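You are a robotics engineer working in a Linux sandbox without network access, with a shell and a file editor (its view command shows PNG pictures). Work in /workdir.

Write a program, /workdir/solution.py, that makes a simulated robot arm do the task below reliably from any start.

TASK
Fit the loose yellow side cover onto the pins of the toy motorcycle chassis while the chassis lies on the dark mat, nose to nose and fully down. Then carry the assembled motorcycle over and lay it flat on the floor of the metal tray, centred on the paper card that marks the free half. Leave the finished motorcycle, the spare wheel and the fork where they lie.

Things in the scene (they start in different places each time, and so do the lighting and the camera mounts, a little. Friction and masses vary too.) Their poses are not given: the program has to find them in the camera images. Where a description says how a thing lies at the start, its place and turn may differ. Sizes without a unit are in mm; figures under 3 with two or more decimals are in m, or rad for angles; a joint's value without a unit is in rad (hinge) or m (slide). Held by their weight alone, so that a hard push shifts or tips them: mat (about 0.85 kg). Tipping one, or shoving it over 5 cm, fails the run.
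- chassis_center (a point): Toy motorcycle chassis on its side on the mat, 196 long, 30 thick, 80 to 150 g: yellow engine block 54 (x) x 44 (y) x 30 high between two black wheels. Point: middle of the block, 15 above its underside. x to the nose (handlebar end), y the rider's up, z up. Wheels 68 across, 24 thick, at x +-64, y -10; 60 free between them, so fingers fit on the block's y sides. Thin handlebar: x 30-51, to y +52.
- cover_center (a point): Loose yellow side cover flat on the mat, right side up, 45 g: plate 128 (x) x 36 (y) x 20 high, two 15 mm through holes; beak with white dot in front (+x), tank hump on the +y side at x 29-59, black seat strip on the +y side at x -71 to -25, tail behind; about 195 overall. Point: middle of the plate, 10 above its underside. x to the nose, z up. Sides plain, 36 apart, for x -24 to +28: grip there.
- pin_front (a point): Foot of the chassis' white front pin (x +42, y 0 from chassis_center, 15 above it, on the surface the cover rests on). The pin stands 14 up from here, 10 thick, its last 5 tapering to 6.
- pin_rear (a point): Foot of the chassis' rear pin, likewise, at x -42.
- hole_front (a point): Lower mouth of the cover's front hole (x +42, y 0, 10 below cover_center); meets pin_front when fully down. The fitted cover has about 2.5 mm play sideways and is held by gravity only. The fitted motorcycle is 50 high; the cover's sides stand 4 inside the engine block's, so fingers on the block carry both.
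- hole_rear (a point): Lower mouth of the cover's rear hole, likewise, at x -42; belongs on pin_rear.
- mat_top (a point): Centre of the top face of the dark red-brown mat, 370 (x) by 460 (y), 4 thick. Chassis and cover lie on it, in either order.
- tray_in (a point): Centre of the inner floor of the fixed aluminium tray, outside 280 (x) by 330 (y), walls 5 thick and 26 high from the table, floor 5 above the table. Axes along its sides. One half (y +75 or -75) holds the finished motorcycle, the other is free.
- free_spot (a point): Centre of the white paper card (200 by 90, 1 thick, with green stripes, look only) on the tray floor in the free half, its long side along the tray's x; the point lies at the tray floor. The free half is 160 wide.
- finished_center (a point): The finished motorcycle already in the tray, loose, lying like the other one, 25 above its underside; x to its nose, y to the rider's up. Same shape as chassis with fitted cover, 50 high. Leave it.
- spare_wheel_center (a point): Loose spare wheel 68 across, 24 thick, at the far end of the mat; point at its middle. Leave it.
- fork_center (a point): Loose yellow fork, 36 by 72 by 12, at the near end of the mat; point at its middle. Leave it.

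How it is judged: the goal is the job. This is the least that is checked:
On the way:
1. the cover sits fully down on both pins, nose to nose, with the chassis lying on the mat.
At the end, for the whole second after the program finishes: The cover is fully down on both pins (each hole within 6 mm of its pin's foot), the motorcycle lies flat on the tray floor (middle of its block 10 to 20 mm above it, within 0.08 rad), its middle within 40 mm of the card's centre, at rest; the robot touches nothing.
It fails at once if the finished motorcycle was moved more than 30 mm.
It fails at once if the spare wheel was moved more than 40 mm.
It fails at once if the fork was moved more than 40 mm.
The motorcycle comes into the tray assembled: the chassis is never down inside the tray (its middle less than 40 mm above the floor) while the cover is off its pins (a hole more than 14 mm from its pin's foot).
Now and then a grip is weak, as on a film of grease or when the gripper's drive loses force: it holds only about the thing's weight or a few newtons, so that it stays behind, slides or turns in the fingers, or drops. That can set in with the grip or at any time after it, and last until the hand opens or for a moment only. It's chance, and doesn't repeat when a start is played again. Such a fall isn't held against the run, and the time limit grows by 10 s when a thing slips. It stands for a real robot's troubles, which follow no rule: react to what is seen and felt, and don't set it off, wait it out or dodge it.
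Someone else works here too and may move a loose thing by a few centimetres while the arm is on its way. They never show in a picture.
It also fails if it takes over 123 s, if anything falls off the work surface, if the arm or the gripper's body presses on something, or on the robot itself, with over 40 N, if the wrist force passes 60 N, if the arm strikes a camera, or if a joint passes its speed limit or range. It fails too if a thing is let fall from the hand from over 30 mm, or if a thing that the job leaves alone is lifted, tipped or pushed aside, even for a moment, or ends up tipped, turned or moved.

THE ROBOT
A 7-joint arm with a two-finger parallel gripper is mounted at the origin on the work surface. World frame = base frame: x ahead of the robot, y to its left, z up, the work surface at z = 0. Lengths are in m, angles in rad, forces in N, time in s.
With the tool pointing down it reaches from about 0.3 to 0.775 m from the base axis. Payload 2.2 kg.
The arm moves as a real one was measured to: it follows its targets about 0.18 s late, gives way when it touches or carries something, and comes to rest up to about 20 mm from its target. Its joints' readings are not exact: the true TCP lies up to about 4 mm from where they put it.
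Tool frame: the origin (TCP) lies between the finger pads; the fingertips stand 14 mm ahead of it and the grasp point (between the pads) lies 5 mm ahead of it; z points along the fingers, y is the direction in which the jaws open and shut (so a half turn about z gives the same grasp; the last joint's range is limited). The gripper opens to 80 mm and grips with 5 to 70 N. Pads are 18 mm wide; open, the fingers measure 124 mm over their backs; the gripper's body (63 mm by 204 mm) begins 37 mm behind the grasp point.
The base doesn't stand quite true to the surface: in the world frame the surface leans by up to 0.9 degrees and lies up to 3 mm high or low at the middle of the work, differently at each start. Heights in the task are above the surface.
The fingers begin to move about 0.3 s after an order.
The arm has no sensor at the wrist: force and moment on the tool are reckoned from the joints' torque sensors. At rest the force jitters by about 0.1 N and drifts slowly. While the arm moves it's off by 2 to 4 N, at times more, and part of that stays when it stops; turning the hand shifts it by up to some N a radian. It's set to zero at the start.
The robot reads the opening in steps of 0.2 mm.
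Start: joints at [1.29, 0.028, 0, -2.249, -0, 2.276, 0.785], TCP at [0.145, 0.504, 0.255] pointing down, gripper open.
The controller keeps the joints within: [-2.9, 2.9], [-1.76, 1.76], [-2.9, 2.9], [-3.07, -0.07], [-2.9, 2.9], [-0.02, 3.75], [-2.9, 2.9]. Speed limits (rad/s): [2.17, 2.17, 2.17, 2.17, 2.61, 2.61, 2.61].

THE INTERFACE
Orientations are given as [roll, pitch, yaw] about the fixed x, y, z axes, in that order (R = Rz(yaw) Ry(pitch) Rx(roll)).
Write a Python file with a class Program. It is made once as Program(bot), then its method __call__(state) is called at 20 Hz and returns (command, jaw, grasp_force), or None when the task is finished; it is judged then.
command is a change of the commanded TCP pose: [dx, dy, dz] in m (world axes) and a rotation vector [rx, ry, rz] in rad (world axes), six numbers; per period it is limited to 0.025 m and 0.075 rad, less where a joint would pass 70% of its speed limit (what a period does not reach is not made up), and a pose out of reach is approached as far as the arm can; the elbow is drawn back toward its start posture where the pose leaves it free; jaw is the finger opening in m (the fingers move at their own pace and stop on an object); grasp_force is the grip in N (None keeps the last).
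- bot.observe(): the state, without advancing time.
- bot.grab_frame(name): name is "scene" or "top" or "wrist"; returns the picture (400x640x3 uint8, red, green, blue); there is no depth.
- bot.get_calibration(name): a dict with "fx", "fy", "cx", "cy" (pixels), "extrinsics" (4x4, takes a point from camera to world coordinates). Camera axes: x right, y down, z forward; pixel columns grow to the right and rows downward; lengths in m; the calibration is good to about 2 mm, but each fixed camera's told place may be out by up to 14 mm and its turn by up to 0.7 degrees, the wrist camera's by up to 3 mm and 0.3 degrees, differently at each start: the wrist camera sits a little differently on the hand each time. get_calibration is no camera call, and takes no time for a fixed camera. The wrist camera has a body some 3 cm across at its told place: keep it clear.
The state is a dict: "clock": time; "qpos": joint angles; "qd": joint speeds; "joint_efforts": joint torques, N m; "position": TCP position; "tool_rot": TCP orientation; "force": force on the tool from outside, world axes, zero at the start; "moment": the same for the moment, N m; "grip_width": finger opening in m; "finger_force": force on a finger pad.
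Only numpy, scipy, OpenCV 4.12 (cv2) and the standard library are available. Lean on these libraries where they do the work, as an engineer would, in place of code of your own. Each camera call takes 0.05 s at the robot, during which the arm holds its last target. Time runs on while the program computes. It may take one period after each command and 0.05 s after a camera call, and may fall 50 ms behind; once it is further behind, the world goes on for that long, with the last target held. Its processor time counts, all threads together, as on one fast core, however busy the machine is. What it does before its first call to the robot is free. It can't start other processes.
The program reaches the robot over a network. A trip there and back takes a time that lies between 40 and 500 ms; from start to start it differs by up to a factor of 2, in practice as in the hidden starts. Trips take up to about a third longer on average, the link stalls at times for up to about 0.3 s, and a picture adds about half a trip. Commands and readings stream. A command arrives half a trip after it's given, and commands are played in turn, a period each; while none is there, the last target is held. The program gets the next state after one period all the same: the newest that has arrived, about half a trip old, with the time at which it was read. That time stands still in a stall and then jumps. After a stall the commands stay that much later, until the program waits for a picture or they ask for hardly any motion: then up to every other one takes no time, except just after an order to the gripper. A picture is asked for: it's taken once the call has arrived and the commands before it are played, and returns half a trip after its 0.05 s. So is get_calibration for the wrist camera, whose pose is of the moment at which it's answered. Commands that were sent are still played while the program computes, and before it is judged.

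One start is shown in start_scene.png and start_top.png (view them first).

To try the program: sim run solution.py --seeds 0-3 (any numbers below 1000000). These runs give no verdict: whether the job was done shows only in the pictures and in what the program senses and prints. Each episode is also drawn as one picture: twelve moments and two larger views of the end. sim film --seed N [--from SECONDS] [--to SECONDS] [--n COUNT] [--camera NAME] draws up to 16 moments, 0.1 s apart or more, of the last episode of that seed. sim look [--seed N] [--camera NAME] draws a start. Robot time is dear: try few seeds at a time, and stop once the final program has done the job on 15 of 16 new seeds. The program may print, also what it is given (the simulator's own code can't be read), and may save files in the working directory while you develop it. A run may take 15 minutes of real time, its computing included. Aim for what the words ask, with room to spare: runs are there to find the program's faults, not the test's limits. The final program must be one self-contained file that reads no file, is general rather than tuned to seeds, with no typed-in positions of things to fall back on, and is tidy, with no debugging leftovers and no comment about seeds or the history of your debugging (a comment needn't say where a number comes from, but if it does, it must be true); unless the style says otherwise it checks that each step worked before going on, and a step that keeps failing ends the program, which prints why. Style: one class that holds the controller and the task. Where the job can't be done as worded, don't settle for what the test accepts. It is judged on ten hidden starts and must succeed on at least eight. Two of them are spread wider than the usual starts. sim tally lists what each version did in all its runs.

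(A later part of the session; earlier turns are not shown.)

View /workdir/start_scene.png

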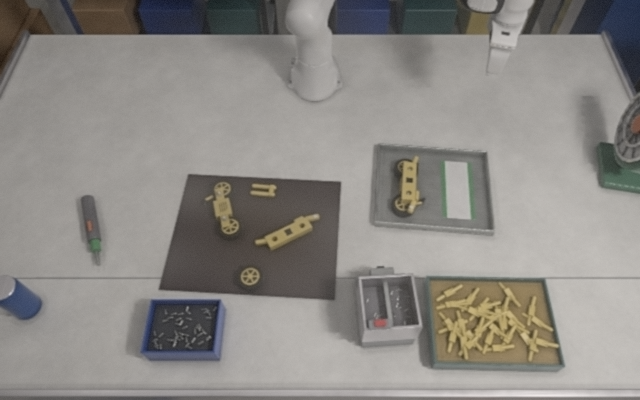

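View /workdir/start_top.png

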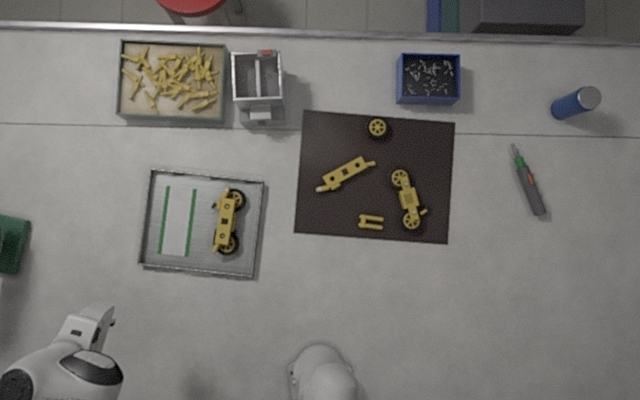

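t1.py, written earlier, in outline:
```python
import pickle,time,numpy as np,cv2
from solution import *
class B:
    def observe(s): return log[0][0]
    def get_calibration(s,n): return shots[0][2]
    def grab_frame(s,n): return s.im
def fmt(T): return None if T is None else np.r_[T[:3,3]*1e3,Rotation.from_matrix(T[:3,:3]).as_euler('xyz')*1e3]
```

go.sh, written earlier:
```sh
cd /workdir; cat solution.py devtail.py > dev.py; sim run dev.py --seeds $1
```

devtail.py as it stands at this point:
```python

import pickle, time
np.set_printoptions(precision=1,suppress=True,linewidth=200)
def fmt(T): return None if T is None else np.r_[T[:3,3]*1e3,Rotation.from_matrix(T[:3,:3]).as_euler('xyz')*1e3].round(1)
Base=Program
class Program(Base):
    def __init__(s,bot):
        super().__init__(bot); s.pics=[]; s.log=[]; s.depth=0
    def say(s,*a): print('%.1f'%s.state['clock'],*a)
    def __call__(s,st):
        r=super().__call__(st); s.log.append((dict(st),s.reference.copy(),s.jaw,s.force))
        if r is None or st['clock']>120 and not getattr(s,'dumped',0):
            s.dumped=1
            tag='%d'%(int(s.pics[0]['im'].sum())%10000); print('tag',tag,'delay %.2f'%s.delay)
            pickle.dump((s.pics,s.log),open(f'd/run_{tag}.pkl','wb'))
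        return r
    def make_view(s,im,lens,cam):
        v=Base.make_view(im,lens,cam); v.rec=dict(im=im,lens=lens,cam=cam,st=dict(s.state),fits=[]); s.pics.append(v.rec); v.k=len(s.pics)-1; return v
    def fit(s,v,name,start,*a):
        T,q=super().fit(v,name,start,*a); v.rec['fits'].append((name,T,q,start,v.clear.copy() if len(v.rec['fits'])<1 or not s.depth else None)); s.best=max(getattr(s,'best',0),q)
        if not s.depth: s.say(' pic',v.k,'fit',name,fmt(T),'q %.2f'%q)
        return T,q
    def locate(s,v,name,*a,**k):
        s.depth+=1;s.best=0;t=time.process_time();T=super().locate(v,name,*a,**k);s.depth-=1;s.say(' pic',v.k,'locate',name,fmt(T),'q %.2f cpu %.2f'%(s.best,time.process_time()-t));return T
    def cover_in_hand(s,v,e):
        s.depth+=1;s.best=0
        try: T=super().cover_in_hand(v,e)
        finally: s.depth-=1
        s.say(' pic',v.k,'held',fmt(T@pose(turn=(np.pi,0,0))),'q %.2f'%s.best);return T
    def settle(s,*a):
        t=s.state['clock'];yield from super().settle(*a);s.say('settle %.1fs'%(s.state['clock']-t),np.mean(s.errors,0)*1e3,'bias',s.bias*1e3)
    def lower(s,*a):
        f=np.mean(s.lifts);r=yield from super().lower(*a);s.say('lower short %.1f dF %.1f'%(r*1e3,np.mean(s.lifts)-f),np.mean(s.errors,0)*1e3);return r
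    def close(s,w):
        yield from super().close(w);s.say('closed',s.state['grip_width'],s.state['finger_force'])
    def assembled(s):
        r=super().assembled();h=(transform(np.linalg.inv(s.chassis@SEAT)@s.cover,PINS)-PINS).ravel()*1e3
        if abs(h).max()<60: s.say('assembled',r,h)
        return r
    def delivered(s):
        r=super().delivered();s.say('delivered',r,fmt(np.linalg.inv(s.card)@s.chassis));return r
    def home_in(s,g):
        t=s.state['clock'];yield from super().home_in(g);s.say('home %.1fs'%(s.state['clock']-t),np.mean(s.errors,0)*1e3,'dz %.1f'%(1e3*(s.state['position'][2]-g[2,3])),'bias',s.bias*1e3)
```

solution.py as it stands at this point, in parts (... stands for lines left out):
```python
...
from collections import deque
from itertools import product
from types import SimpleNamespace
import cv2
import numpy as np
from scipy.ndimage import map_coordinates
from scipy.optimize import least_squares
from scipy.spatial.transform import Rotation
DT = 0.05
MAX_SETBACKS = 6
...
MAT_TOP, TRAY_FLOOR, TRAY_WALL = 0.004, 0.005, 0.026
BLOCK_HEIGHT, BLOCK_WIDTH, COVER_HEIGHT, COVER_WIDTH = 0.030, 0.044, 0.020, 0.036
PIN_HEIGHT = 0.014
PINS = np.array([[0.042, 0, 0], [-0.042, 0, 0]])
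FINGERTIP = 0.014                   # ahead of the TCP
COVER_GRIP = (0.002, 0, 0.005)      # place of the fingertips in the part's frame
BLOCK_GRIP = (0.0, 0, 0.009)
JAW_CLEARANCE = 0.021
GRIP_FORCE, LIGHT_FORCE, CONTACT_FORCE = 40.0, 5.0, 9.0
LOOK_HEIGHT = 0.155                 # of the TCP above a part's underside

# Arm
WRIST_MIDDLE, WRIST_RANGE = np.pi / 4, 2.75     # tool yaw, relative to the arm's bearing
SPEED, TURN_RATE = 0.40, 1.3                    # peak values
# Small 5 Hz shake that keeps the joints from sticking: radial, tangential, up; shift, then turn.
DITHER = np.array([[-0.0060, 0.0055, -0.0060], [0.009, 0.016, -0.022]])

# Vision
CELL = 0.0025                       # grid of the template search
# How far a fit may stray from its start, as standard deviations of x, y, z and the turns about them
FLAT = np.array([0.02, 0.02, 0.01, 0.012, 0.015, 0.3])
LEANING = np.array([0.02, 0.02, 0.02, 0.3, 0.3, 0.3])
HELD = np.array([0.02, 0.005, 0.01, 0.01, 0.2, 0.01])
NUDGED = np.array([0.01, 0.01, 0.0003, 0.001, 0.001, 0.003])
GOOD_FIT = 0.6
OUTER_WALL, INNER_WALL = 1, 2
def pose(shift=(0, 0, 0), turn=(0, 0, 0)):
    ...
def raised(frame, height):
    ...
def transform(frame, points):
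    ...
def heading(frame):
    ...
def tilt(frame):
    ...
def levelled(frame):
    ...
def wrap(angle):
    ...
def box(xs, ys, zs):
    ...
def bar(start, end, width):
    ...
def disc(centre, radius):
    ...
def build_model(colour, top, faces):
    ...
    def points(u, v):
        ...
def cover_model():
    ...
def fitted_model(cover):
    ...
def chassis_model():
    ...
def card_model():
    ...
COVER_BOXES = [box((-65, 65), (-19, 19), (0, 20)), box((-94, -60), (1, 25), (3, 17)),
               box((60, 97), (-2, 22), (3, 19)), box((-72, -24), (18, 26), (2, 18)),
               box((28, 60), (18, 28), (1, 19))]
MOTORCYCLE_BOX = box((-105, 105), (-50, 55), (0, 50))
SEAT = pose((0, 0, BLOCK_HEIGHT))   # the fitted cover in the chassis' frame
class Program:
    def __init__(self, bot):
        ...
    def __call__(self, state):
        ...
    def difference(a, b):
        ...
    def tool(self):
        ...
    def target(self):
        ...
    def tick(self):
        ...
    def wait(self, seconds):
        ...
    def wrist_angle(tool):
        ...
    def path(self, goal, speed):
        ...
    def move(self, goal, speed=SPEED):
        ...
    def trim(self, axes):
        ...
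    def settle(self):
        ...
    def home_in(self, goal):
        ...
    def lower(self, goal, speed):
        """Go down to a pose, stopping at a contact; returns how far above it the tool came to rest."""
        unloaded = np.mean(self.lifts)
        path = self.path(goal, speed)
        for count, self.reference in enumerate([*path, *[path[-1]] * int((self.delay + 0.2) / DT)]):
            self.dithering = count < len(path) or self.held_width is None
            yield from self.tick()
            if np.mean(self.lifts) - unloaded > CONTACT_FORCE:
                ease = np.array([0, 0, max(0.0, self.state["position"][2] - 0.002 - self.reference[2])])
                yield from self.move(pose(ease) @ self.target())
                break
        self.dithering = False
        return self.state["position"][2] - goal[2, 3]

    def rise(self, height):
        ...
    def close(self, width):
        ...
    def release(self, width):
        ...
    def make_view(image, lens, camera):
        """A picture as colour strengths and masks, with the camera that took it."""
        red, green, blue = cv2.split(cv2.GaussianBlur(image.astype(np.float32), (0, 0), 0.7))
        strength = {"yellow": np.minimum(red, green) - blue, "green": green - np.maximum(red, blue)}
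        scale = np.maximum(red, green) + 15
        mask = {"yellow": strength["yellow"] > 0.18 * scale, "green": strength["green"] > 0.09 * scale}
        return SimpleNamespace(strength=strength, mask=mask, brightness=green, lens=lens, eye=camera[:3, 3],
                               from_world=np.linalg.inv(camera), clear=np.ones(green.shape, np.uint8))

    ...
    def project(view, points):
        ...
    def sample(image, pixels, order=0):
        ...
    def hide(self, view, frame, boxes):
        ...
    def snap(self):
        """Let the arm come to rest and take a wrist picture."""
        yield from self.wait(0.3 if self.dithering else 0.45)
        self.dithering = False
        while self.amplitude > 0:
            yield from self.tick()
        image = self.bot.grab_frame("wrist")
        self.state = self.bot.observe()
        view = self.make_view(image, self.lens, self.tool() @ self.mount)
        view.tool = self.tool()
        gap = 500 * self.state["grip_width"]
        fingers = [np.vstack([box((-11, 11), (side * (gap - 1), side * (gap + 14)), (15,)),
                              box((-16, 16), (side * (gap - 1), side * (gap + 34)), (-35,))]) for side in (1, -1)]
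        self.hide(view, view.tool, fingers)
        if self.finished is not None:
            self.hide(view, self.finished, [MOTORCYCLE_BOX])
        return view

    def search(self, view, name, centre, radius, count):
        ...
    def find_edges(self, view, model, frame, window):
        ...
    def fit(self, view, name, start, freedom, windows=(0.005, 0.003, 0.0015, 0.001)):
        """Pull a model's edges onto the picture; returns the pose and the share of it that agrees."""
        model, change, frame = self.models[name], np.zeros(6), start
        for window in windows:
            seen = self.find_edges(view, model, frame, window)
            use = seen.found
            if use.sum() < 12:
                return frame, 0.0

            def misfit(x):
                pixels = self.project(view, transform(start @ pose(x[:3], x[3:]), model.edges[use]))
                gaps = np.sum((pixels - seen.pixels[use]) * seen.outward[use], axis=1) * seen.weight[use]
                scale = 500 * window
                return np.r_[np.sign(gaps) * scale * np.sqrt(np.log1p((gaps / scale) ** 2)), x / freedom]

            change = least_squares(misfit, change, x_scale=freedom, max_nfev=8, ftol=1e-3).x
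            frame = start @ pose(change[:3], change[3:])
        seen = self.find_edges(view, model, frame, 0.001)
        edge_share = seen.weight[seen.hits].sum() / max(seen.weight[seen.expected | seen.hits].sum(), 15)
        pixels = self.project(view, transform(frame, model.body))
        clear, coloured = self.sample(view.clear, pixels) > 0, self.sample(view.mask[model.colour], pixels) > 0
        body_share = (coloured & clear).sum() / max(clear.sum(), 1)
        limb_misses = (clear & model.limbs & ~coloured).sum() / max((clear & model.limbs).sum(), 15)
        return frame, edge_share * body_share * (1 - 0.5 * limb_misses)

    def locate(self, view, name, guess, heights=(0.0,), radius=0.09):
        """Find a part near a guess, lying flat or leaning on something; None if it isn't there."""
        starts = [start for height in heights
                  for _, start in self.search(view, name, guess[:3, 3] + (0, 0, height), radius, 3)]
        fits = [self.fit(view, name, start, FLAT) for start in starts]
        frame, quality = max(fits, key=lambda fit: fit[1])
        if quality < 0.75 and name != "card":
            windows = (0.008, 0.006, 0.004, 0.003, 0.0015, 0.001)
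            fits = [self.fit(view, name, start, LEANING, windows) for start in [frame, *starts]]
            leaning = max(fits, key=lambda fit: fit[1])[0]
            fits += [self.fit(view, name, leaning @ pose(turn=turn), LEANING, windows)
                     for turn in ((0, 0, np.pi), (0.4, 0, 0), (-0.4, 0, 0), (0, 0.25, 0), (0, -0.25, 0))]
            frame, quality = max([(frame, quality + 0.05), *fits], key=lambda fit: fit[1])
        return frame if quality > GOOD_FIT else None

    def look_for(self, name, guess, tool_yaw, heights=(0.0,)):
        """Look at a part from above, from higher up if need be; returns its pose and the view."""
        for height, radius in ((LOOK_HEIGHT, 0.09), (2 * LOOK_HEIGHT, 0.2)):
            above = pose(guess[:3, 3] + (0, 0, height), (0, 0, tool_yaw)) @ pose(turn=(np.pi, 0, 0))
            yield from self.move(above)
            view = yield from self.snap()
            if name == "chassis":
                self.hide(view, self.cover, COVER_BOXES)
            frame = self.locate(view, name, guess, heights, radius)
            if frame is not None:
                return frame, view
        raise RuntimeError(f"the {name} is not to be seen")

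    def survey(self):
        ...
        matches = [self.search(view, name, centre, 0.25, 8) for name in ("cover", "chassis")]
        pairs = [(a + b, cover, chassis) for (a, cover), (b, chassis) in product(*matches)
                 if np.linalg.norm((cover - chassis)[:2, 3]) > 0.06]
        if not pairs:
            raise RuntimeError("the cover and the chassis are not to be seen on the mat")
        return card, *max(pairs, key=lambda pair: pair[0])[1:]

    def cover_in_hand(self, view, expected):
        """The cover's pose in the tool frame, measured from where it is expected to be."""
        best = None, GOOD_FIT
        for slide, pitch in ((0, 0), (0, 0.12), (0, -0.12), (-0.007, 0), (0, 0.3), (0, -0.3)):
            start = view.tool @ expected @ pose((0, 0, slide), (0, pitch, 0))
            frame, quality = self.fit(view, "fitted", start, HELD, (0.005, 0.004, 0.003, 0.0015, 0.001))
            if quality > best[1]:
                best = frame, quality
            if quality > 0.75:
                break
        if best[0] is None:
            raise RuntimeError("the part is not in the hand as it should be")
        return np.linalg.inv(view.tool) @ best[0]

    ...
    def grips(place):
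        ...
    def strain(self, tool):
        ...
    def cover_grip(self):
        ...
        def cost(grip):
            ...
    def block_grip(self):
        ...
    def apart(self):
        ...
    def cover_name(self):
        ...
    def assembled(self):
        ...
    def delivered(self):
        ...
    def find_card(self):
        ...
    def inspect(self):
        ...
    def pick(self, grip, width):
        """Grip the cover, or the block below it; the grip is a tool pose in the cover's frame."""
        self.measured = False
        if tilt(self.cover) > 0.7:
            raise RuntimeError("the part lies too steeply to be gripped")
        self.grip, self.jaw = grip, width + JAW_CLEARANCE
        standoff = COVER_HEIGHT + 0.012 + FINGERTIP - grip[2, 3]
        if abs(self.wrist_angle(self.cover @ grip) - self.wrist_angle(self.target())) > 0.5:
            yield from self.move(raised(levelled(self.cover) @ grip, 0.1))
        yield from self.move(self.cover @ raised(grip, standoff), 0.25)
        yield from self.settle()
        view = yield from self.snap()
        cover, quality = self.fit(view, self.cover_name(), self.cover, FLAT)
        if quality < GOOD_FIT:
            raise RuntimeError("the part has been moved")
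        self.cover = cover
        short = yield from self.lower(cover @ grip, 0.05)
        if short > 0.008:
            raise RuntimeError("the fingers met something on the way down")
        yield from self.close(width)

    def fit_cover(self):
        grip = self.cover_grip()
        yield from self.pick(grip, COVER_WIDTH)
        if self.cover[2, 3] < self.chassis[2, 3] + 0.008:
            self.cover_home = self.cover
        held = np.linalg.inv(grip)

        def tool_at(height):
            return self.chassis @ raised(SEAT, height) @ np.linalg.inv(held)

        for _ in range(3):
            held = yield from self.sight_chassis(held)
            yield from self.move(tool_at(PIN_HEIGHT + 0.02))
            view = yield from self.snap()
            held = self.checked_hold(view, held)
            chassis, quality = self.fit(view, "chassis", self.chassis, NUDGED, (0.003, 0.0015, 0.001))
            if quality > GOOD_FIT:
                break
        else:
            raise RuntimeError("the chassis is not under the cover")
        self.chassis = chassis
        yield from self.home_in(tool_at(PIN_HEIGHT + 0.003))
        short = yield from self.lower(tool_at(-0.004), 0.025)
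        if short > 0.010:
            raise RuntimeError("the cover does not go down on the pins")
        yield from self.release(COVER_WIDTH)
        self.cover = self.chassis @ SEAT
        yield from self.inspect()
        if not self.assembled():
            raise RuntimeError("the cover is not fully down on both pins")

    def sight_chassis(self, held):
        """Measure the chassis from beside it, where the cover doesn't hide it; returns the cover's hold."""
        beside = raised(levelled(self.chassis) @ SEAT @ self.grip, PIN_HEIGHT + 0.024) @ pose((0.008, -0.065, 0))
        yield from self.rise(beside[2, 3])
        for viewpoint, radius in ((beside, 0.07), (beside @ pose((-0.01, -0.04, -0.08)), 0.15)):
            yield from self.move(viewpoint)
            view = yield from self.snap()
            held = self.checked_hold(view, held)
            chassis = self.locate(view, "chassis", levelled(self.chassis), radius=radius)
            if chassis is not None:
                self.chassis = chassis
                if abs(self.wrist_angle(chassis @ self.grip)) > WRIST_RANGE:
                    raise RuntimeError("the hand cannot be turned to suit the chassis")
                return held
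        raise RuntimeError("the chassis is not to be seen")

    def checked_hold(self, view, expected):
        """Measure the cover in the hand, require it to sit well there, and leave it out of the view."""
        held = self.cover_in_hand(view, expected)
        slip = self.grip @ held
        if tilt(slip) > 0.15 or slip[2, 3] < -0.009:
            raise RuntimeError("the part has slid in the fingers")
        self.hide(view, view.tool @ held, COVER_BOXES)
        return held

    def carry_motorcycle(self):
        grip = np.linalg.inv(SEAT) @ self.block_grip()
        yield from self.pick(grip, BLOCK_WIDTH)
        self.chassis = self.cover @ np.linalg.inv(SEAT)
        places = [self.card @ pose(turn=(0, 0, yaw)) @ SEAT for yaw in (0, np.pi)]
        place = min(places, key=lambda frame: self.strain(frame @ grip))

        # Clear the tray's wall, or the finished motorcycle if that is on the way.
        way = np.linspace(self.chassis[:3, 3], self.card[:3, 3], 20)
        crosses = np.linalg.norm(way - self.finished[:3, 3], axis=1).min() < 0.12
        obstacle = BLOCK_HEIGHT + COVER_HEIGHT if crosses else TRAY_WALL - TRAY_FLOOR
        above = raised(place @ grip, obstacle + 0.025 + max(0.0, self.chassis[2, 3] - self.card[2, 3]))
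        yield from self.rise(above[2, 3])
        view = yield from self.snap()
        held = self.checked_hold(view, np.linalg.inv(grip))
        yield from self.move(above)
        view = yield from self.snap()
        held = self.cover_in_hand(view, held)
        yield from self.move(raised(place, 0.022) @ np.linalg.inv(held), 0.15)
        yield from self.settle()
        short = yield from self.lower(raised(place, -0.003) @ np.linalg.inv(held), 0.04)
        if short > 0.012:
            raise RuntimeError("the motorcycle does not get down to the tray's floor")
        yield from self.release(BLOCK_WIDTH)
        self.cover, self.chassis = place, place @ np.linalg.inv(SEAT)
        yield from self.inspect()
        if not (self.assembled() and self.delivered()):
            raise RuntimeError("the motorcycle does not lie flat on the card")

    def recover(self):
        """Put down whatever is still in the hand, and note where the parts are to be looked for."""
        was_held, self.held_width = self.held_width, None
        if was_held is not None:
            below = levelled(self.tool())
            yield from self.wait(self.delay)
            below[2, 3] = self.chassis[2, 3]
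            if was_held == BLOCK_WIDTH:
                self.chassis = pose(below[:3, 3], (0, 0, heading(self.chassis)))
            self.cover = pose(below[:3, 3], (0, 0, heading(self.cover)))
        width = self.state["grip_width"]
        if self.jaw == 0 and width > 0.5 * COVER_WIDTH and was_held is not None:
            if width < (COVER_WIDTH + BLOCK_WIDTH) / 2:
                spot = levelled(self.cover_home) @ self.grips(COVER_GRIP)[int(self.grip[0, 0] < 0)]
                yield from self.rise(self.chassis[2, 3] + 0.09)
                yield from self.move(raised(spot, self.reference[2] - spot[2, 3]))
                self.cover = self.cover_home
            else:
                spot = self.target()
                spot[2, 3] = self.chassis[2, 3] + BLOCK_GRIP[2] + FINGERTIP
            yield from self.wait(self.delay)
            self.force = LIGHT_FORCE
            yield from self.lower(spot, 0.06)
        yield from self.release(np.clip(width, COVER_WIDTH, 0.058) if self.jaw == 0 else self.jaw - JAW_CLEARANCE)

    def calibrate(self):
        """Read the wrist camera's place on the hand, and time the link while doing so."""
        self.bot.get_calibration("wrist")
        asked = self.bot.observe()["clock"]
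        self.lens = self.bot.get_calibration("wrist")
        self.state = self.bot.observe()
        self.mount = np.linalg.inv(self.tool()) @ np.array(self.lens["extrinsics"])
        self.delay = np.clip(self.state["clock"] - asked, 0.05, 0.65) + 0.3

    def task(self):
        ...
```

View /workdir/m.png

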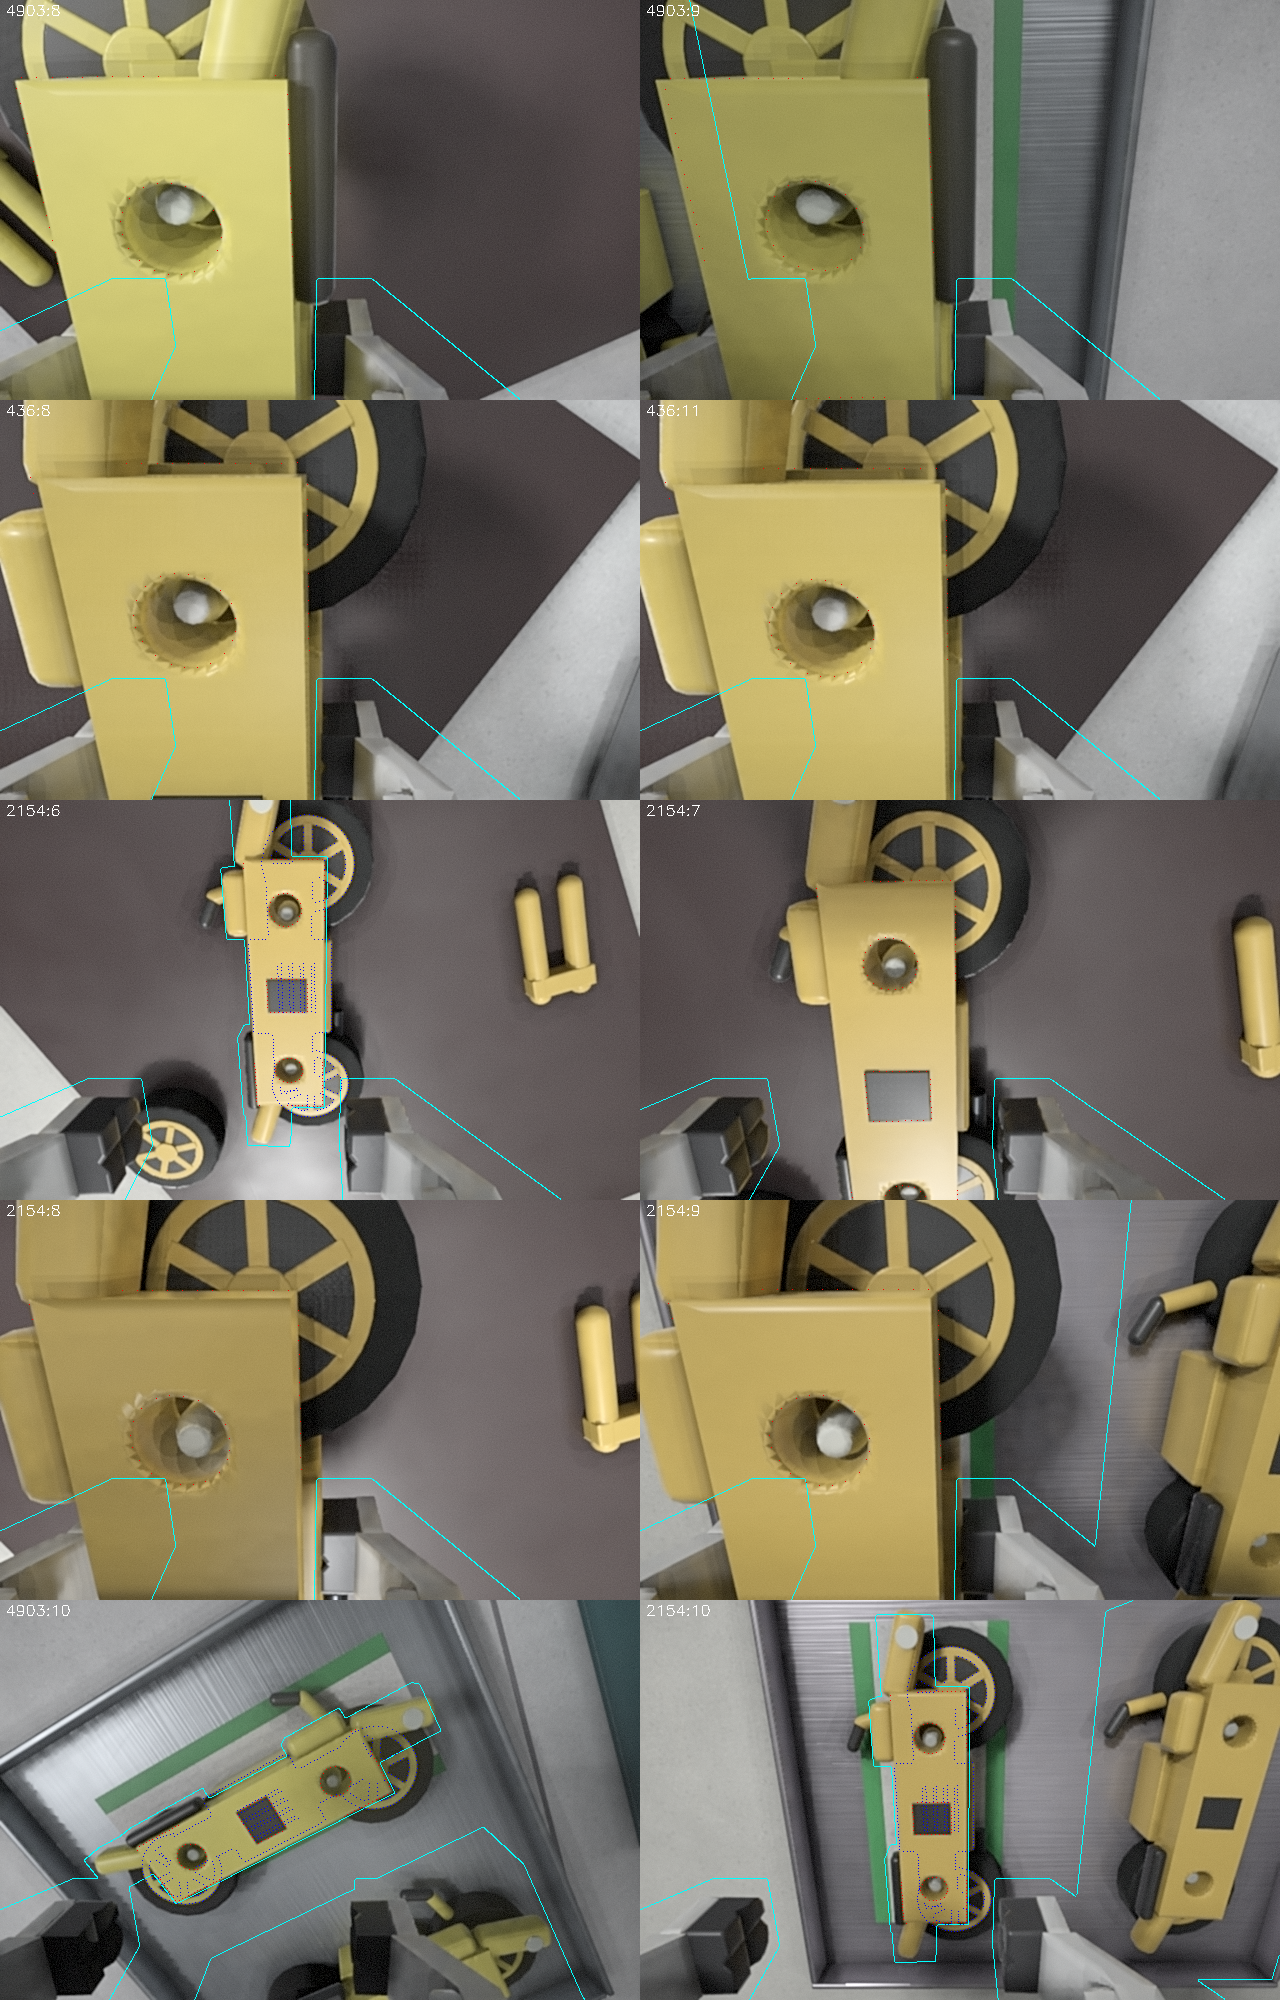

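```bash
cd /workdir; python3 - <<'E'
s=open('solution.py').read()
def R(a,b):
    global s
    assert a in s,a
    s=s.replace(a,b)
def B(a,b,new):
    global s
    i=s.index(a);j=s.index(b,i);s=s[:i]+new+s[j:]
R('''        return SimpleNamespace(strength=strength, mask=mask, brightness=green, lens=lens, eye=camera[:3, 3],
                               from_world''','''        tinted = {colour: strength[colour] > 0.07 * scale for colour in strength}    # holds in glare too
        return SimpleNamespace(strength=strength, mask=mask, tinted=tinted, brightness=green, lens=lens,
                               eye=camera[:3, 3], from_world''')
R('''self.sample(view.clear, pixels) > 0, self.sample(view.mask[model.colour], pixels) > 0''','''(self.sample(layer, pixels) > 0 for layer in (view.clear, view.tinted[model.colour]))''')
R('''        if self.finished is not None:
            self.hide(view, self.finished, [MOTORCYCLE_BOX])
''','')
R('''            if name == "chassis":
''','''            self.hide(view, self.finished, [MOTORCYCLE_BOX])
            if name == "chassis":
''')
R('''        starts = [start for height in heights
                  for _, start in self.search(view, name, guess[:3, 3] + (0, 0, height), radius, 3)]''','''        starts = [guess] + [start for height in heights
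                            for _, start in self.search(view, name, guess[:3, 3] + (0, 0, height), radius, 3)]''')
B("    def cover_in_hand(","    # ------",'''    def in_hand(self, view, name, expected):
        """A held part's pose in the tool frame; an error unless it sits about where it is expected."""
        fits = []
        for slide, pitch in ((0, 0), (0.004, 0), (-0.004, 0), (0, 0.1), (0, -0.1)):
            start = view.tool @ expected @ pose((0, 0, slide), (0, pitch, 0))
            fits.append(self.fit(view, name, start, HELD, (0.005, 0.004, 0.003, 0.0015, 0.001)))
            if fits[-1][1] > 0.75:
                break
        frame, quality = max(fits, key=lambda fit: fit[1])
        slip = np.linalg.inv(view.tool @ expected) @ frame
        if quality < GOOD_FIT or tilt(slip) > 0.15 or slip[2, 3] < -0.009:
            raise RuntimeError("the part has slid or turned in the fingers")
        return np.linalg.inv(view.tool) @ frame

    def held_cover(self, view):
        """The cover's pose in the tool frame; the cover is left out of the view from here on."""
        held = self.in_hand(view, "fitted", np.linalg.inv(self.grip))
        self.hide(view, view.tool @ held, COVER_BOXES)
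        return held

''')
B("        cover, quality = self.fit(view, self.cover_name()","        short = yield",'''        cover = self.locate(view, self.cover_name(), self.cover, radius=0.05)
        if cover is None or np.abs(transform(cover, PINS) - transform(self.cover, PINS)).max() > 0.01:
            raise RuntimeError("the part has been moved")
        self.cover = cover
''')
B("    def fit_cover(","    def calibrate(",'''    def fit_cover(self):
        yield from self.pick(self.cover_grip(), COVER_WIDTH)
        if self.apart() > 0.06 and tilt(self.cover) < 0.07:
            self.cover_home = self.cover
        for _ in range(3):
            held = yield from self.sight_chassis()
            if (yield from self.insert(held)):
                break
        else:
            raise RuntimeError("the cover does not go down on the pins")
        yield from self.release(COVER_WIDTH)
        self.cover = self.chassis @ SEAT
        yield from self.inspect()
        if not self.assembled():
            raise RuntimeError("the cover is not fully down on both pins")

    def sight_chassis(self):
        """Measure the chassis from beside it, where the cover doesn't hide it; returns the cover's hold."""
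        beside = raised(levelled(self.chassis) @ SEAT @ self.grip, PIN_HEIGHT + 0.024) @ pose((0.008, -0.065, 0))
        yield from self.rise(beside[2, 3])
        for viewpoint, radius in ((beside, 0.07), (beside @ pose((-0.01, -0.04, -0.08)), 0.15)):
            yield from self.move(viewpoint, CARRY_SPEED)
            view = yield from self.snap()
            held = self.held_cover(view)
            chassis = self.locate(view, "chassis", levelled(self.chassis), radius=radius)
            if chassis is not None:
                self.chassis = chassis
                if abs(self.wrist_angle(chassis @ self.grip)) > WRIST_RANGE:
                    raise RuntimeError("the hand cannot be turned to suit the chassis")
                return held
        raise RuntimeError("the chassis is not to be seen")

    def insert(self, held):
        """Line the held cover up by the wheel that still shows, and lower it; tells whether it went down."""
        def tool_at(height):
            return self.chassis @ raised(SEAT, height) @ np.linalg.inv(held)

        yield from self.move(tool_at(PIN_HEIGHT + 0.02))
        view = yield from self.snap()
        held = self.held_cover(view)
        chassis, quality = self.fit(view, "chassis", self.chassis, NUDGED, (0.003, 0.0015, 0.001))
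        if quality < GOOD_FIT:
            print("The chassis is not under the cover; looking again.")
            return False
        self.chassis = chassis
        yield from self.home_in(tool_at(PIN_HEIGHT + 0.003))
        short = yield from self.lower(tool_at(-PRESS), 0.025)
        if short > PRESS + 0.007:
            print("The cover rests on the pins' tips; looking again.")
            return False
        return True

    def carry_motorcycle(self):
        grip = self.block_grip()
        yield from self.pick(np.linalg.inv(SEAT) @ grip, BLOCK_WIDTH)
        place = min((self.card @ pose(turn=(0, 0, yaw)) for yaw in (0, np.pi)),
                    key=lambda frame: self.strain(frame @ grip))

        # Clear the tray's wall, or the finished motorcycle if that is on the way.
        way = np.linspace(self.chassis[:3, 3], place[:3, 3], 20)
        crosses = np.linalg.norm(way - self.finished[:3, 3], axis=1).min() < 0.12
        obstacle = BLOCK_HEIGHT + COVER_HEIGHT if crosses else TRAY_WALL - TRAY_FLOOR
        above = raised(place @ grip, obstacle + 0.025 + max(0.0, self.chassis[2, 3] - place[2, 3]))
        yield from self.rise(above[2, 3])
        view = yield from self.snap()
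        self.hide(view, view.tool @ np.linalg.inv(self.grip) @ pose((0, 0, 0.002)), COVER_BOXES)
        self.in_hand(view, "chassis", np.linalg.inv(grip))
        yield from self.move(above, CARRY_SPEED)
        yield from self.move(raised(place @ grip, 0.03), 0.15)
        yield from self.settle()
        short = yield from self.lower(raised(place @ grip, -PRESS), 0.04)
        if short > PRESS + 0.007:
            raise RuntimeError("the motorcycle touches down too early")
        yield from self.release(BLOCK_WIDTH)
        self.cover, self.chassis = place @ SEAT, place
        yield from self.inspect()
        if not (self.assembled() and self.delivered()):
            raise RuntimeError("the motorcycle does not lie flat on the card")

    def recover(self):
        """Put down whatever is still in the hand, and note where the parts are to be looked for."""
        was_held, self.held_width, self.measured = self.held_width, None, False
        if was_held is not None:
            self.cover = levelled(self.tool() @ np.linalg.inv(self.grip))
            self.cover[2, 3] = self.chassis[2, 3]
            if was_held == BLOCK_WIDTH:
                self.chassis = self.cover.copy()
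            yield from self.wait(self.delay)
            if self.state["grip_width"] > 0.8 * COVER_WIDTH:
                yield from self.put_down()
        yield from self.release(np.clip(self.state["grip_width"], COVER_WIDTH, BLOCK_WIDTH + 0.01))

    def put_down(self):
        """Lower the motorcycle where it is, or the cover where it came from, and let it settle flat."""
        spot = self.target()
        if self.state["grip_width"] > (COVER_WIDTH + BLOCK_WIDTH) / 2 and self.apart() < 0.01:
            spot[2, 3] = self.chassis[2, 3] + BLOCK_GRIP[2] + FINGERTIP - PRESS
        else:
            self.cover = self.cover_home
            spot = levelled(self.cover) @ self.grips(COVER_GRIP)[int(self.grip[0, 0] < 0)]
            yield from self.rise(self.chassis[2, 3] + 0.1)
            yield from self.move(raised(spot, self.reference[2] - spot[2, 3]), CARRY_SPEED)
            yield from self.wait(self.delay)
        if (yield from self.lower(spot, 0.06)) > PRESS + 0.007:
            self.force = LIGHT_FORCE
            yield from self.wait(self.delay)
            yield from self.lower(spot, 0.03)

''')
R("SPEED, TURN_RATE = 0.40, 1.3                    # peak values","SPEED, CARRY_SPEED, TURN_RATE = 0.4, 0.3, 1.3   # peak values")
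R("LOOK_HEIGHT = 0.155 ","PRESS = 0.004                       # how far below its seat a part is aimed\nLOOK_HEIGHT = 0.155 ")
R("self.dithering = count < len(path) or self.held_width is None","self.dithering = count < len(path) or self.jaw > 0")
open('solution.py','w').write(s)
s=open('devtail.py').read()
R("def cover_in_hand(s,v,e)","def in_hand(s,v,n,e)");R("super().cover_in_hand(v,e)","super().in_hand(v,n,e)");R("'held',fmt(T@pose(turn=(np.pi,0,0)))","'held',n,fmt(np.linalg.inv(e)@T)")
R("finally: s.depth-=1","finally:\n            s.depth-=1\n            if s.best<.7: s.say('in hand q',s.best)")
open('devtail.py','w').write(s)
E
cat > t5.py <<'E'
from t1 import *
for tag,ks,fl in [('4903',[8,9],1),('436',[8,11,14,17,20,23],0),('2154',[8,9],0)]:
  pics,_=pickle.load(open(f'd/run_{tag}.pkl','rb'))
  for k in ks:
    r=pics[k];v=P.make_view(r['im'],r['lens'],r['cam']);P.state=r['st'];v.tool=P.tool();gap=22
    P.hide(v,P.tool(),[np.vstack([box((-12, 12), (side * (gap - 1), side * (gap + 14)), (16,)),box((-16, 16), (side * (gap - 1), side * (gap + 34)), (-35,))]) for side in (1, -1)])
    g=P.grips(BLOCK_GRIP)[fl];e=np.linalg.inv(g);P.hide(v,v.tool@e@SEAT@pose((0,0,.002)),COVER_BOXES)
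    T,q=P.fit(v,'chassis',v.tool@e,HELD,(0.005, 0.004, 0.003, 0.0015, 0.001));print(tag,k,fmt(g@np.linalg.inv(v.tool)@T),q,P.find_edges(v,P.models['chassis'],T,.001).hits.sum())
E
OMP_NUM_THREADS=1 python3 t5.py
```

```text
0.17453551292419434 {'cover': 208, 'chassis': 483, 'card': 418, 'fitted': 139}
4903 8 [-2.9 -3.3 -4.4 -0.1  7.1  0.4] 0.9565217391304348 22
4903 9 [ -2.5  -3.2  -3.2   0.2 -11.8  -0.4] 0.9130434782608695 21
436 8 [  2.8  -0.   -7.6   1.2 -34.8   2.8] 0.9142367066895368 54
436 11 [  1.7   0.2  -6.4   1.1 -30.    1. ] 0.8839137645107794 54
436 14 [  1.7   0.1  -6.7   0.9 -31.9   4.3] 0.9152542372881356 54
436 17 [  2.1   0.   -6.7   1.5 -32.6   3.4] 0.8833333333333333 53
436 20 [  2.2  -0.   -6.9   0.8 -37.8   1. ] 0.9336650082918739 57
436 23 [  2.4  -0.   -7.2   1.1 -40.1   1.1] 0.9166666666666666 55
2154 8 [-4.   0.8 -4.6  1.9 -1.9 -3.6] 1.0 66
2154 9 [-4.6  0.7 -3.7  1.8 14.7  0.2] 0.9850746268656716 66
```

```bash
cd /workdir; python3 - <<'E'
s=open('solution.py').read()
def R(a,b):
    global s
    assert a in s,a
    s=s.replace(a,b)
R("slip[2, 3] < -0.009","slip[2, 3] < -0.5 * self.models[name].top")
R('''        self.in_hand(view, "chassis", np.linalg.inv(grip))
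''','''        held = self.in_hand(view, "chassis", np.linalg.inv(grip))
        grip[:3, 3] -= (grip @ held)[:3, 3]
''')
open('solution.py','w').write(s)
E
sed -i 's/^        if r is None or st/        if r is None or st/' devtail.py; sh go.sh 4-9 > o1.txt; grep -v -e settle -e closed -e 'delivered False' o1.txt
```

```text
seed 4: ran (46.14 s, 1.58 s of it while the program computed)
  peaks (forces smoothed over 0.04 s; joint_speed as a share of its limit): {'wrist_N': 8.89, 'joint_speed': 0.5}
  printed:
    3.8  pic 1 locate card [498.7 216.    4.4  -3.   -2.2 -30.9] q 1.00 cpu 0.12
    6.3  pic 2 locate cover [579.7 -60.2   5.9   1.2   2.7 617.4] q 0.92 cpu 0.11
    9.5  pic 3 locate cover [579.8 -58.1   4.6  -5.8  16.9 618.8] q 0.91 cpu 0.09
    11.2 lower short 2.5 dF 1.7 [ 3.2 -1.1 -2.  -3.7 -1.5 -1. ]
    16.4  pic 4 held fitted [ 1.2 -0.2 -0.5  2.7  7.6 -1. ] q 0.90
    16.4  pic 4 locate chassis [  502.8  -286.3     4.2     2.7     0.6 -1553.1] q 0.99 cpu 0.12
    18.0  pic 5 held fitted [ 1.2 -0.2 -0.4  2.5 10.3 -1. ] q 0.87
    18.0  pic 5 fit chassis [  503.6  -287.1     4.      2.8     0.7 -1546.7] q 1.00
    21.8 home 3.8s [ 1.1 -0.8  0.9  1.4  3.3 -0.4] dz 0.7 bias [ 3.1 -3.3  1.6  8.1 -6.4 -2.8]
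    23.9 lower short 6.3 dF 5.0 [ 1.1  0.9 -6.3  2.1  1.2  2.2]
    26.7  pic 6 locate fitted [  501.9  -289.6    35.8    -0.9    -2.4 -1551.3] q 0.91 cpu 0.21
    26.7  pic 6 fit chassis [  502.4  -288.2     3.9    -1.4    -5.1 -1547.7] q 1.00
    26.7 assembled True [ 1.6 -0.8  1.7  1.6 -0.5  2. ]
    29.3  pic 7 locate fitted [  502.5  -288.8    36.5    -1.5   -13.8 -1552.7] q 0.83 cpu 0.09
    31.7 lower short 1.6 dF -0.6 [ 2.  -0.9 -2.3 -4.4  2.1  1.2]
    34.2  pic 8 held chassis [ -2.3   0.2  -6.1   1.2 -38.8   3.6] q 0.98
    41.2 lower short 3.9 dF 1.6 [ 2.8  1.7 -4.2  3.  -4.9 -5.7]
    44.4  pic 9 locate fitted [497.8 210.6  35.8  -1.5  -4.5 -31.4] q 0.94 cpu 0.20
    44.4  pic 9 fit chassis [495.3 211.3   3.6  -4.4   5.4 -28.7] q 1.00
    44.4 assembled True [ 2.3 -0.9  2.6  2.3 -0.6  1.8]
    44.4 delivered True [-3.2 -4.8 -0.8 -1.4  7.6  2.2]
    Done: the assembled motorcycle lies on the card.
    tag 8418 delay 0.53
seed 5: ran (48.09 s, 1.66 s of it while the program computed)
  peaks (forces smoothed over 0.04 s; joint_speed as a share of its limit): {'wrist_N': 10.31, 'joint_speed': 0.42}
  printed:
    3.5  pic 1 locate card [427.  451.    6.9  -9.6  -7.4   6.4] q 1.00 cpu 0.12
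    6.9  pic 2 locate cover [ 458.9 -186.4    0.9   -0.5   14.  3064.1] q 0.94 cpu 0.11
    10.1  pic 3 locate cover [ 459.5 -183.5   -1.5   -3.2   17.1 3060.3] q 0.93 cpu 0.10
    11.8 lower short 2.4 dF -1.5 [ 3.2 -2.1 -2.9 -1.1 -0.6 -5.9]
    17.3  pic 4 held fitted [ -1.8   0.4  -0.9  -3.6 -33.1   5. ] q 0.92
    17.3  pic 4 locate chassis [ 515.4  -55.2   -2.3  -14.9   -8.3 -742.2] q 0.97 cpu 0.13
    19.1  pic 5 held fitted [ -1.8   0.5  -0.9  -2.2 -32.8   5.9] q 0.84
    19.1  pic 5 fit chassis [ 514.3  -54.5   -2.3  -14.9   -8.3 -741.8] q 1.00
    22.2 home 3.2s [-1.2  0.4 -2.3  0.6 -2.  -0.2] dz 2.3 bias [  4.6  -2.3   1.4  -7.2 -11.6   4.3]
    24.2 lower short 7.0 dF 5.7 [-0.8  1.7 -7.   2.1  6.4 -0.3]
    27.0  pic 6 locate fitted [ 514.8  -58.    30.8   -0.6   -0.3 -747.8] q 0.88 cpu 0.22
    27.0  pic 6 fit chassis [ 514.3  -56.    -1.5   -1.5   -7.8 -745.3] q 1.00
    27.0 assembled True [ 2.  -1.3  1.9  2.  -1.   2.6]
    29.6  pic 7 locate fitted [ 515.4  -55.9   30.8   -1.1   -1.3 -744.8] q 0.81 cpu 0.09
    32.1 lower short 1.9 dF -0.7 [ 1.6  0.4 -2.5  1.4  2.  -3.9]
    34.6  pic 8 held chassis [ -2.9  -4.1  -6.2   1.5 -49.1   1.1] q 0.88
    43.3 lower short 4.7 dF -2.4 [ 3.6  3.9 -5.3  3.1 -5.1 -3.8]
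    46.4  pic 9 locate fitted [427.  448.4  38.7  -0.4 -13.2   4.7] q 0.83 cpu 0.21
    46.4  pic 9 fit chassis [425.6 449.2   5.6  -1.6 -22.7   5.1] q 1.00
    46.4 assembled True [ 2.2 -0.8  2.6  2.2 -0.8  3.4]
    46.4 delivered True [ -1.5  -1.8  -1.2   8.  -15.3  -1.4]
    Done: the assembled motorcycle lies on the card.
    tag 6203 delay 0.53
seed 6: stopped at 123.01 s: out of time (123.01 s, 3.01 s of it while the program computed)
  peaks (forces smoothed over 0.04 s; joint_speed as a share of its limit): {'wrist_N': 2.01, 'joint_speed': 0.5}
  printed:
    4.0  pic 1 locate card [450.6 209.7   8.8  -6.1   3.3  31.8] q 1.00 cpu 0.12
    9.6  pic 2 locate cover [ 417.  -234.2    9.5   -4.6   19.8  111.2] q 0.91 cpu 0.11
    13.4  pic 3 locate cover [ 418.6 -230.6    8.8   -2.9   10.1  116.7] q 0.88 cpu 0.09
    15.2 lower short 1.8 dF 0.5 [ 1.9 -1.5 -1.9 -2.8 -4.7 -4.3]
    21.2 in hand q 0.3279438792679455
    Setback at 21 s: the part has slid or turned in the fingers.
    28.9 lower short 2.7 dF -0.5 [ 4.3 -2.  -2.7 -8.  -4.6 -1.2]
    32.0  pic 5 locate cover [ 412.5 -230.6    8.8   -3.    19.1  103.6] q 0.92 cpu 0.20
    34.9  pic 6 locate cover [ 414.6 -228.1    8.8   -4.5    9.3  108.7] q 0.88 cpu 0.10
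    36.7 lower short 1.5 dF -2.5 [ 2.8 -0.9 -2.3 -7.9 -1.8 -1.2]
    42.5 in hand q 0.3291894008615064
    Setback at 43 s: the part has slid or turned in the fingers.
    50.2 lower short 2.6 dF 0.8 [ 4.1 -2.2 -2.6 -8.3 -5.  -2. ]
    53.5  pic 8 locate cover [ 409.9 -228.2    9.2   -2.9   16.6  103.2] q 0.93 cpu 0.20
    56.2  pic 9 locate cover [ 411.4 -225.5    8.8   -4.3   17.4  104.5] q 0.88 cpu 0.09
    58.0 lower short 2.6 dF 0.5 [ 2.9 -0.8 -2.7 -7.7 -1.1 -2.3]
    63.9 in hand q 0.3570765571768337
    Setback at 64 s: the part has slid or turned in the fingers.
    71.6 lower short 2.9 dF 0.1 [ 4.  -2.1 -2.9 -7.6 -4.6 -1.3]
    74.7  pic 11 locate cover [ 406.7 -225.5    9.2   -2.1   20.1   99.6] q 0.91 cpu 0.19
    77.6  pic 12 locate cover [ 408.6 -222.9    8.9   -2.4    8.4  105.5] q 0.88 cpu 0.08
    79.3 lower short 2.6 dF 1.5 [ 2.3 -0.5 -2.4 -6.  -2.2  0.1]
    85.2 in hand q 0.34350606970369413
    Setback at 85 s: the part has slid or turned in the fingers.
    92.9 lower short 2.8 dF -0.0 [ 4.  -1.9 -2.8 -6.3 -5.5 -1. ]
    96.0  pic 14 locate cover [ 403.5 -223.5    9.3   -3.8   18.3  102.1] q 0.92 cpu 0.19
    98.9  pic 15 locate cover [ 405.3 -221.     9.    -5.8   17.6  102.7] q 0.87 cpu 0.08
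    100.7 lower short 3.3 dF 0.3 [ 2.7 -0.5 -3.  -6.4 -1.2 -1.6]
    106.8 in hand q 0.4115173997526939
    Setback at 107 s: the part has slid or turned in the fingers.
    114.4 lower short 3.1 dF 1.5 [ 3.7 -1.8 -3.1 -5.7 -4.8 -0.6]
    117.6  pic 17 locate cover [ 398.3 -221.8    9.1   -3.3   15.1   91.1] q 0.92 cpu 0.19
    120.5  pic 18 locate cover [ 399.8 -219.     9.    -3.1    9.3   94.7] q 0.88 cpu 0.08
    tag 5643 delay 0.61
    122.2 lower short 2.1 dF 0.5 [ 2.4 -0.4 -2.8 -5.8 -1.6 -0.3]
seed 7: ran (45.52 s, 1.6 s of it while the program computed)
  peaks (forces smoothed over 0.04 s; joint_speed as a share of its limit): {'wrist_N': 7.79, 'joint_speed': 0.47}
  printed:
    3.3  pic 1 locate card [ 400.2  357.2   10.3    0.4   19.7 3001.9] q 1.00 cpu 0.12
    5.7  pic 2 locate cover [ 508.1   -9.7    7.9   -0.8   23.7 3073.6] q 0.92 cpu 0.10
    8.6  pic 3 locate cover [ 507.6   -6.6    5.6   -1.4   23.7 3070.6] q 0.91 cpu 0.09
    10.2 lower short 3.5 dF 0.8 [ 3.6 -0.7 -3.3 -1.4 -0.5 -6.9]
    16.1  pic 4 held fitted [ -1.3  -1.1  -2.2  -4.9 -35.8   6.7] q 0.92
    16.1  pic 4 locate chassis [ 597.8 -231.1    0.7   -9.3  -19.1 -882.2] q 0.98 cpu 0.11
    17.6  pic 5 held fitted [ -1.4  -1.   -2.   -2.7 -38.8   7.2] q 0.83
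    17.6  pic 5 fit chassis [ 597.1 -229.7    0.8   -9.4  -19.  -880.3] q 1.00
    22.2 home 4.6s [-1.3  0.4  2.4  0.8  2.7 -0.6] dz -1.5 bias [ 2.  -2.6  2.1 -8.5 -6.9  1.3]
    24.2 lower short 7.3 dF 3.2 [ 1.2  0.9 -7.3  2.5  2.7  0. ]
    26.9  pic 6 locate fitted [ 594.6 -232.3   33.4   -3.3   -1.3 -886.6] q 0.92 cpu 0.20
    26.9  pic 6 fit chassis [ 596.1 -230.7    1.6   -5.9  -13.2 -886.7] q 1.00
    26.9 assembled True [ 0.7 -2.3  1.3  0.7 -2.3  2.3]
    29.3  pic 7 locate fitted [ 595.5 -230.5   34.1   -5.2   -6.2 -886. ] q 0.87 cpu 0.09
    31.7 lower short 2.0 dF -0.2 [ 3.4 -1.4 -1.6  0.  -1.3 -0.6]
    34.0  pic 8 held chassis [ 0.5 -2.5 -5.3  0.2 12.9 -0.2] q 0.91
    40.9 lower short 1.3 dF -0.4 [ 1.6  1.9 -1.3  6.  -2.9  5.3]
    43.8  pic 9 locate fitted [ 401.8  351.9   40.3   -2.6   -6.8 -147.4] q 0.93 cpu 0.22
    43.8  pic 9 fit chassis [ 402.4  354.3    9.1   -0.9  -19.3 -143.9] q 0.91
    43.8 assembled True [ 0.4 -2.6  0.7  0.4 -2.4  1.7]
    43.8 delivered True [  -2.5    2.5   -1.3   -0.5    0.4 3137.5]
    Done: the assembled motorcycle lies on the card.
    tag 5755 delay 0.48
seed 8: ran (45.04 s, 1.58 s of it while the program computed)
  peaks (forces smoothed over 0.04 s; joint_speed as a share of its limit): {'wrist_N': 7.84, 'joint_speed': 0.25}
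  printed:
    3.8  pic 1 locate card [ 395.8  259.4    4.5    8.6    5.8 2992.9] q 1.00 cpu 0.12
    7.6  pic 2 locate cover [  443.6  -296.5     5.1     2.1   -15.5 -2456. ] q 0.90 cpu 0.11
    11.0  pic 3 locate cover [  444.6  -294.5     4.9     2.5   -23.6 -2453.6] q 0.94 cpu 0.09
    12.7 lower short 3.2 dF 0.5 [ 1.9 -1.9 -3.4 -2.1 -1.7 -0.5]
    16.6  pic 4 held fitted [-0.1  1.  -1.2 -0.1 25.9 -5. ] q 0.91
    16.6  pic 4 locate chassis [  544.9   -80.8     2.4     8.7    -0.7 -1864. ] q 0.91 cpu 0.12
    18.4  pic 5 held fitted [ 0.1  1.  -1.1 -0.2 22.2  3.5] q 0.86
    18.4  pic 5 fit chassis [  544.8   -80.8     2.4     8.7    -0.8 -1859.1] q 1.00
    22.3 home 3.9s [ 1.3 -0.1 -1.4  1.4  1.3  0. ] dz 0.5 bias [ 4.6 -2.1  2.7  2.9 -6.9  2.8]
    24.3 lower short 6.6 dF 3.8 [ 0.5  1.  -6.6  0.9  0.8 -1.1]
    27.1  pic 6 locate fitted [  544.1   -83.5    35.     -0.2    -1.8 -1861.1] q 0.88 cpu 0.19
    27.1  pic 6 fit chassis [  543.9   -82.3     2.7     4.4    -3.6 -1856.3] q 0.99
    27.1 assembled True [1.2 0.5 2.2 1.2 0.9 2.4]
    29.7  pic 7 locate fitted [  544.1   -82.4    34.9     0.1   -16.2 -1859.8] q 0.86 cpu 0.08
    32.1 lower short 2.6 dF -1.4 [ 1.8  0.1 -3.3 -1.3 -0.4 -5. ]
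    34.6  pic 8 held chassis [ -2.3   1.4  -9.9   1.4 -43.8  -2.6] q 0.97
    40.2 lower short 2.7 dF 0.1 [ 3.   3.3 -2.7  2.6  0.1 -2.1]
    43.4  pic 9 locate fitted [ 394.1  254.    35.5    0.2   -1.  -160. ] q 0.95 cpu 0.18
    43.4  pic 9 fit chassis [ 392.5  253.8    3.7   -2.2    4.8 -158.8] q 1.00
    43.4 assembled True [1.5 0.2 2.1 1.5 0.3 1.6]
    43.4 delivered True [   2.4    6.    -0.9    6.3   10.7 3131.5]
    Done: the assembled motorcycle lies on the card.
    tag 2219 delay 0.54
seed 9: ran (49.26 s, 1.93 s of it while the program computed)
  peaks (forces smoothed over 0.04 s; joint_speed as a share of its limit): {'wrist_N': 7.93, 'joint_speed': 0.41}
  printed:
    3.5  pic 1 locate card [  533.7   339.5     2.1     7.2     2.6 -3085.3] q 1.00 cpu 0.12
    6.8  pic 2 locate cover [ 549.  -253.5    4.3   -1.9   10.1 2099.6] q 0.94 cpu 0.11
    10.1  pic 3 locate cover [ 549.4 -251.3    5.2    6.3   -2.9 2108.7] q 0.89 cpu 0.09
    11.6 lower short 3.0 dF 0.8 [ 3.5 -2.3 -3.4 -0.2 -3.1  1.7]
    17.3  pic 4 held fitted [-2.4  0.8 -2.  -3.  -8.   4.6] q 0.92
    17.3  pic 4 locate chassis [  559.1   -63.7     1.2   -17.3   -22.1 -1423. ] q 0.97 cpu 0.11
    19.0  pic 5 held fitted [-2.5  0.8 -2.   0.2 -4.3  3.4] q 0.87
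    19.0  pic 5 fit chassis [  559.    -62.1     1.1   -17.2   -22.1 -1422.9] q 0.96
    22.4 home 3.4s [-1.2 -0.  -4.3  0.8 -3.3 -0.2] dz 1.9 bias [ 3.5 -2.   3.5 -8.  -5.5  3.4]
    24.2 lower short 7.1 dF 2.9 [-0.2  0.8 -7.1  1.1  3.1  0.7]
    27.0  pic 6 locate fitted [  559.1   -63.6    34.     -5.3    -9.7 -1427.9] q 0.86 cpu 0.19
    27.0  pic 6 fit chassis [  557.7   -64.1     1.3    -4.5   -24.7 -1425.5] q 1.00
    27.0 assembled True [0.5 1.2 2.1 0.5 1.4 3.3]
    29.5  pic 7 locate fitted [ 560.   -62.    34.1   -0.8    2.3 1710.6] q 0.83 cpu 0.09
    Setback at 29 s: the part has been moved.
    31.9  pic 8 locate fitted [  560.    -63.8    34.1    -1.9    -4.4 -1431.3] q 0.88 cpu 0.19
    31.9  pic 8 fit chassis [  558.9   -64.2     2.5    -2.4   -19.4 -1426.9] q 1.00
    31.9 assembled True [0.5 0.9 1.  0.5 1.3 2.3]
    34.4  pic 9 locate fitted [  559.8   -62.1    33.3    -3.1     3.6 -1430.8] q 0.82 cpu 0.09
    36.8 lower short 5.7 dF 0.4 [ 1.7 -0.1 -4.4  5.1  1.5 -3.1]
    39.1  pic 10 held chassis [ -1.4  -3.4 -10.9   1.6 -48.7   2.2] q 0.88
    44.8 lower short 1.1 dF -0.6 [ 2.   2.4 -1.1  9.6 -9.7 -3.2]
    47.6  pic 11 locate fitted [532.7 340.   32.7  -3.4   3.5  53.5] q 0.89 cpu 0.19
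    47.6  pic 11 fit chassis [532.2 338.5   0.6  -3.3  -8.5  55.6] q 0.93
    47.6 assembled True [0.9 1.2 1.6 0.9 1.4 2.6]
    47.6 delivered True [   1.5    0.9   -1.5    3.9   -5.9 3140.9]
    Done: the assembled motorcycle lies on the card.
    tag 3526 delay 0.48
seed 4 drawn, picture: /workdir/pics/film_16_4.png
seed 5 drawn, picture: /workdir/pics/film_16_5.png
seed 6 drawn, picture: /workdir/pics/film_16_6.png
seed 7 drawn, picture: /workdir/pics/film_16_7.png
seed 8 drawn, picture: /workdir/pics/film_16_8.png
seed 9 drawn, picture: /workdir/pics/film_16_9.png
6 run
```

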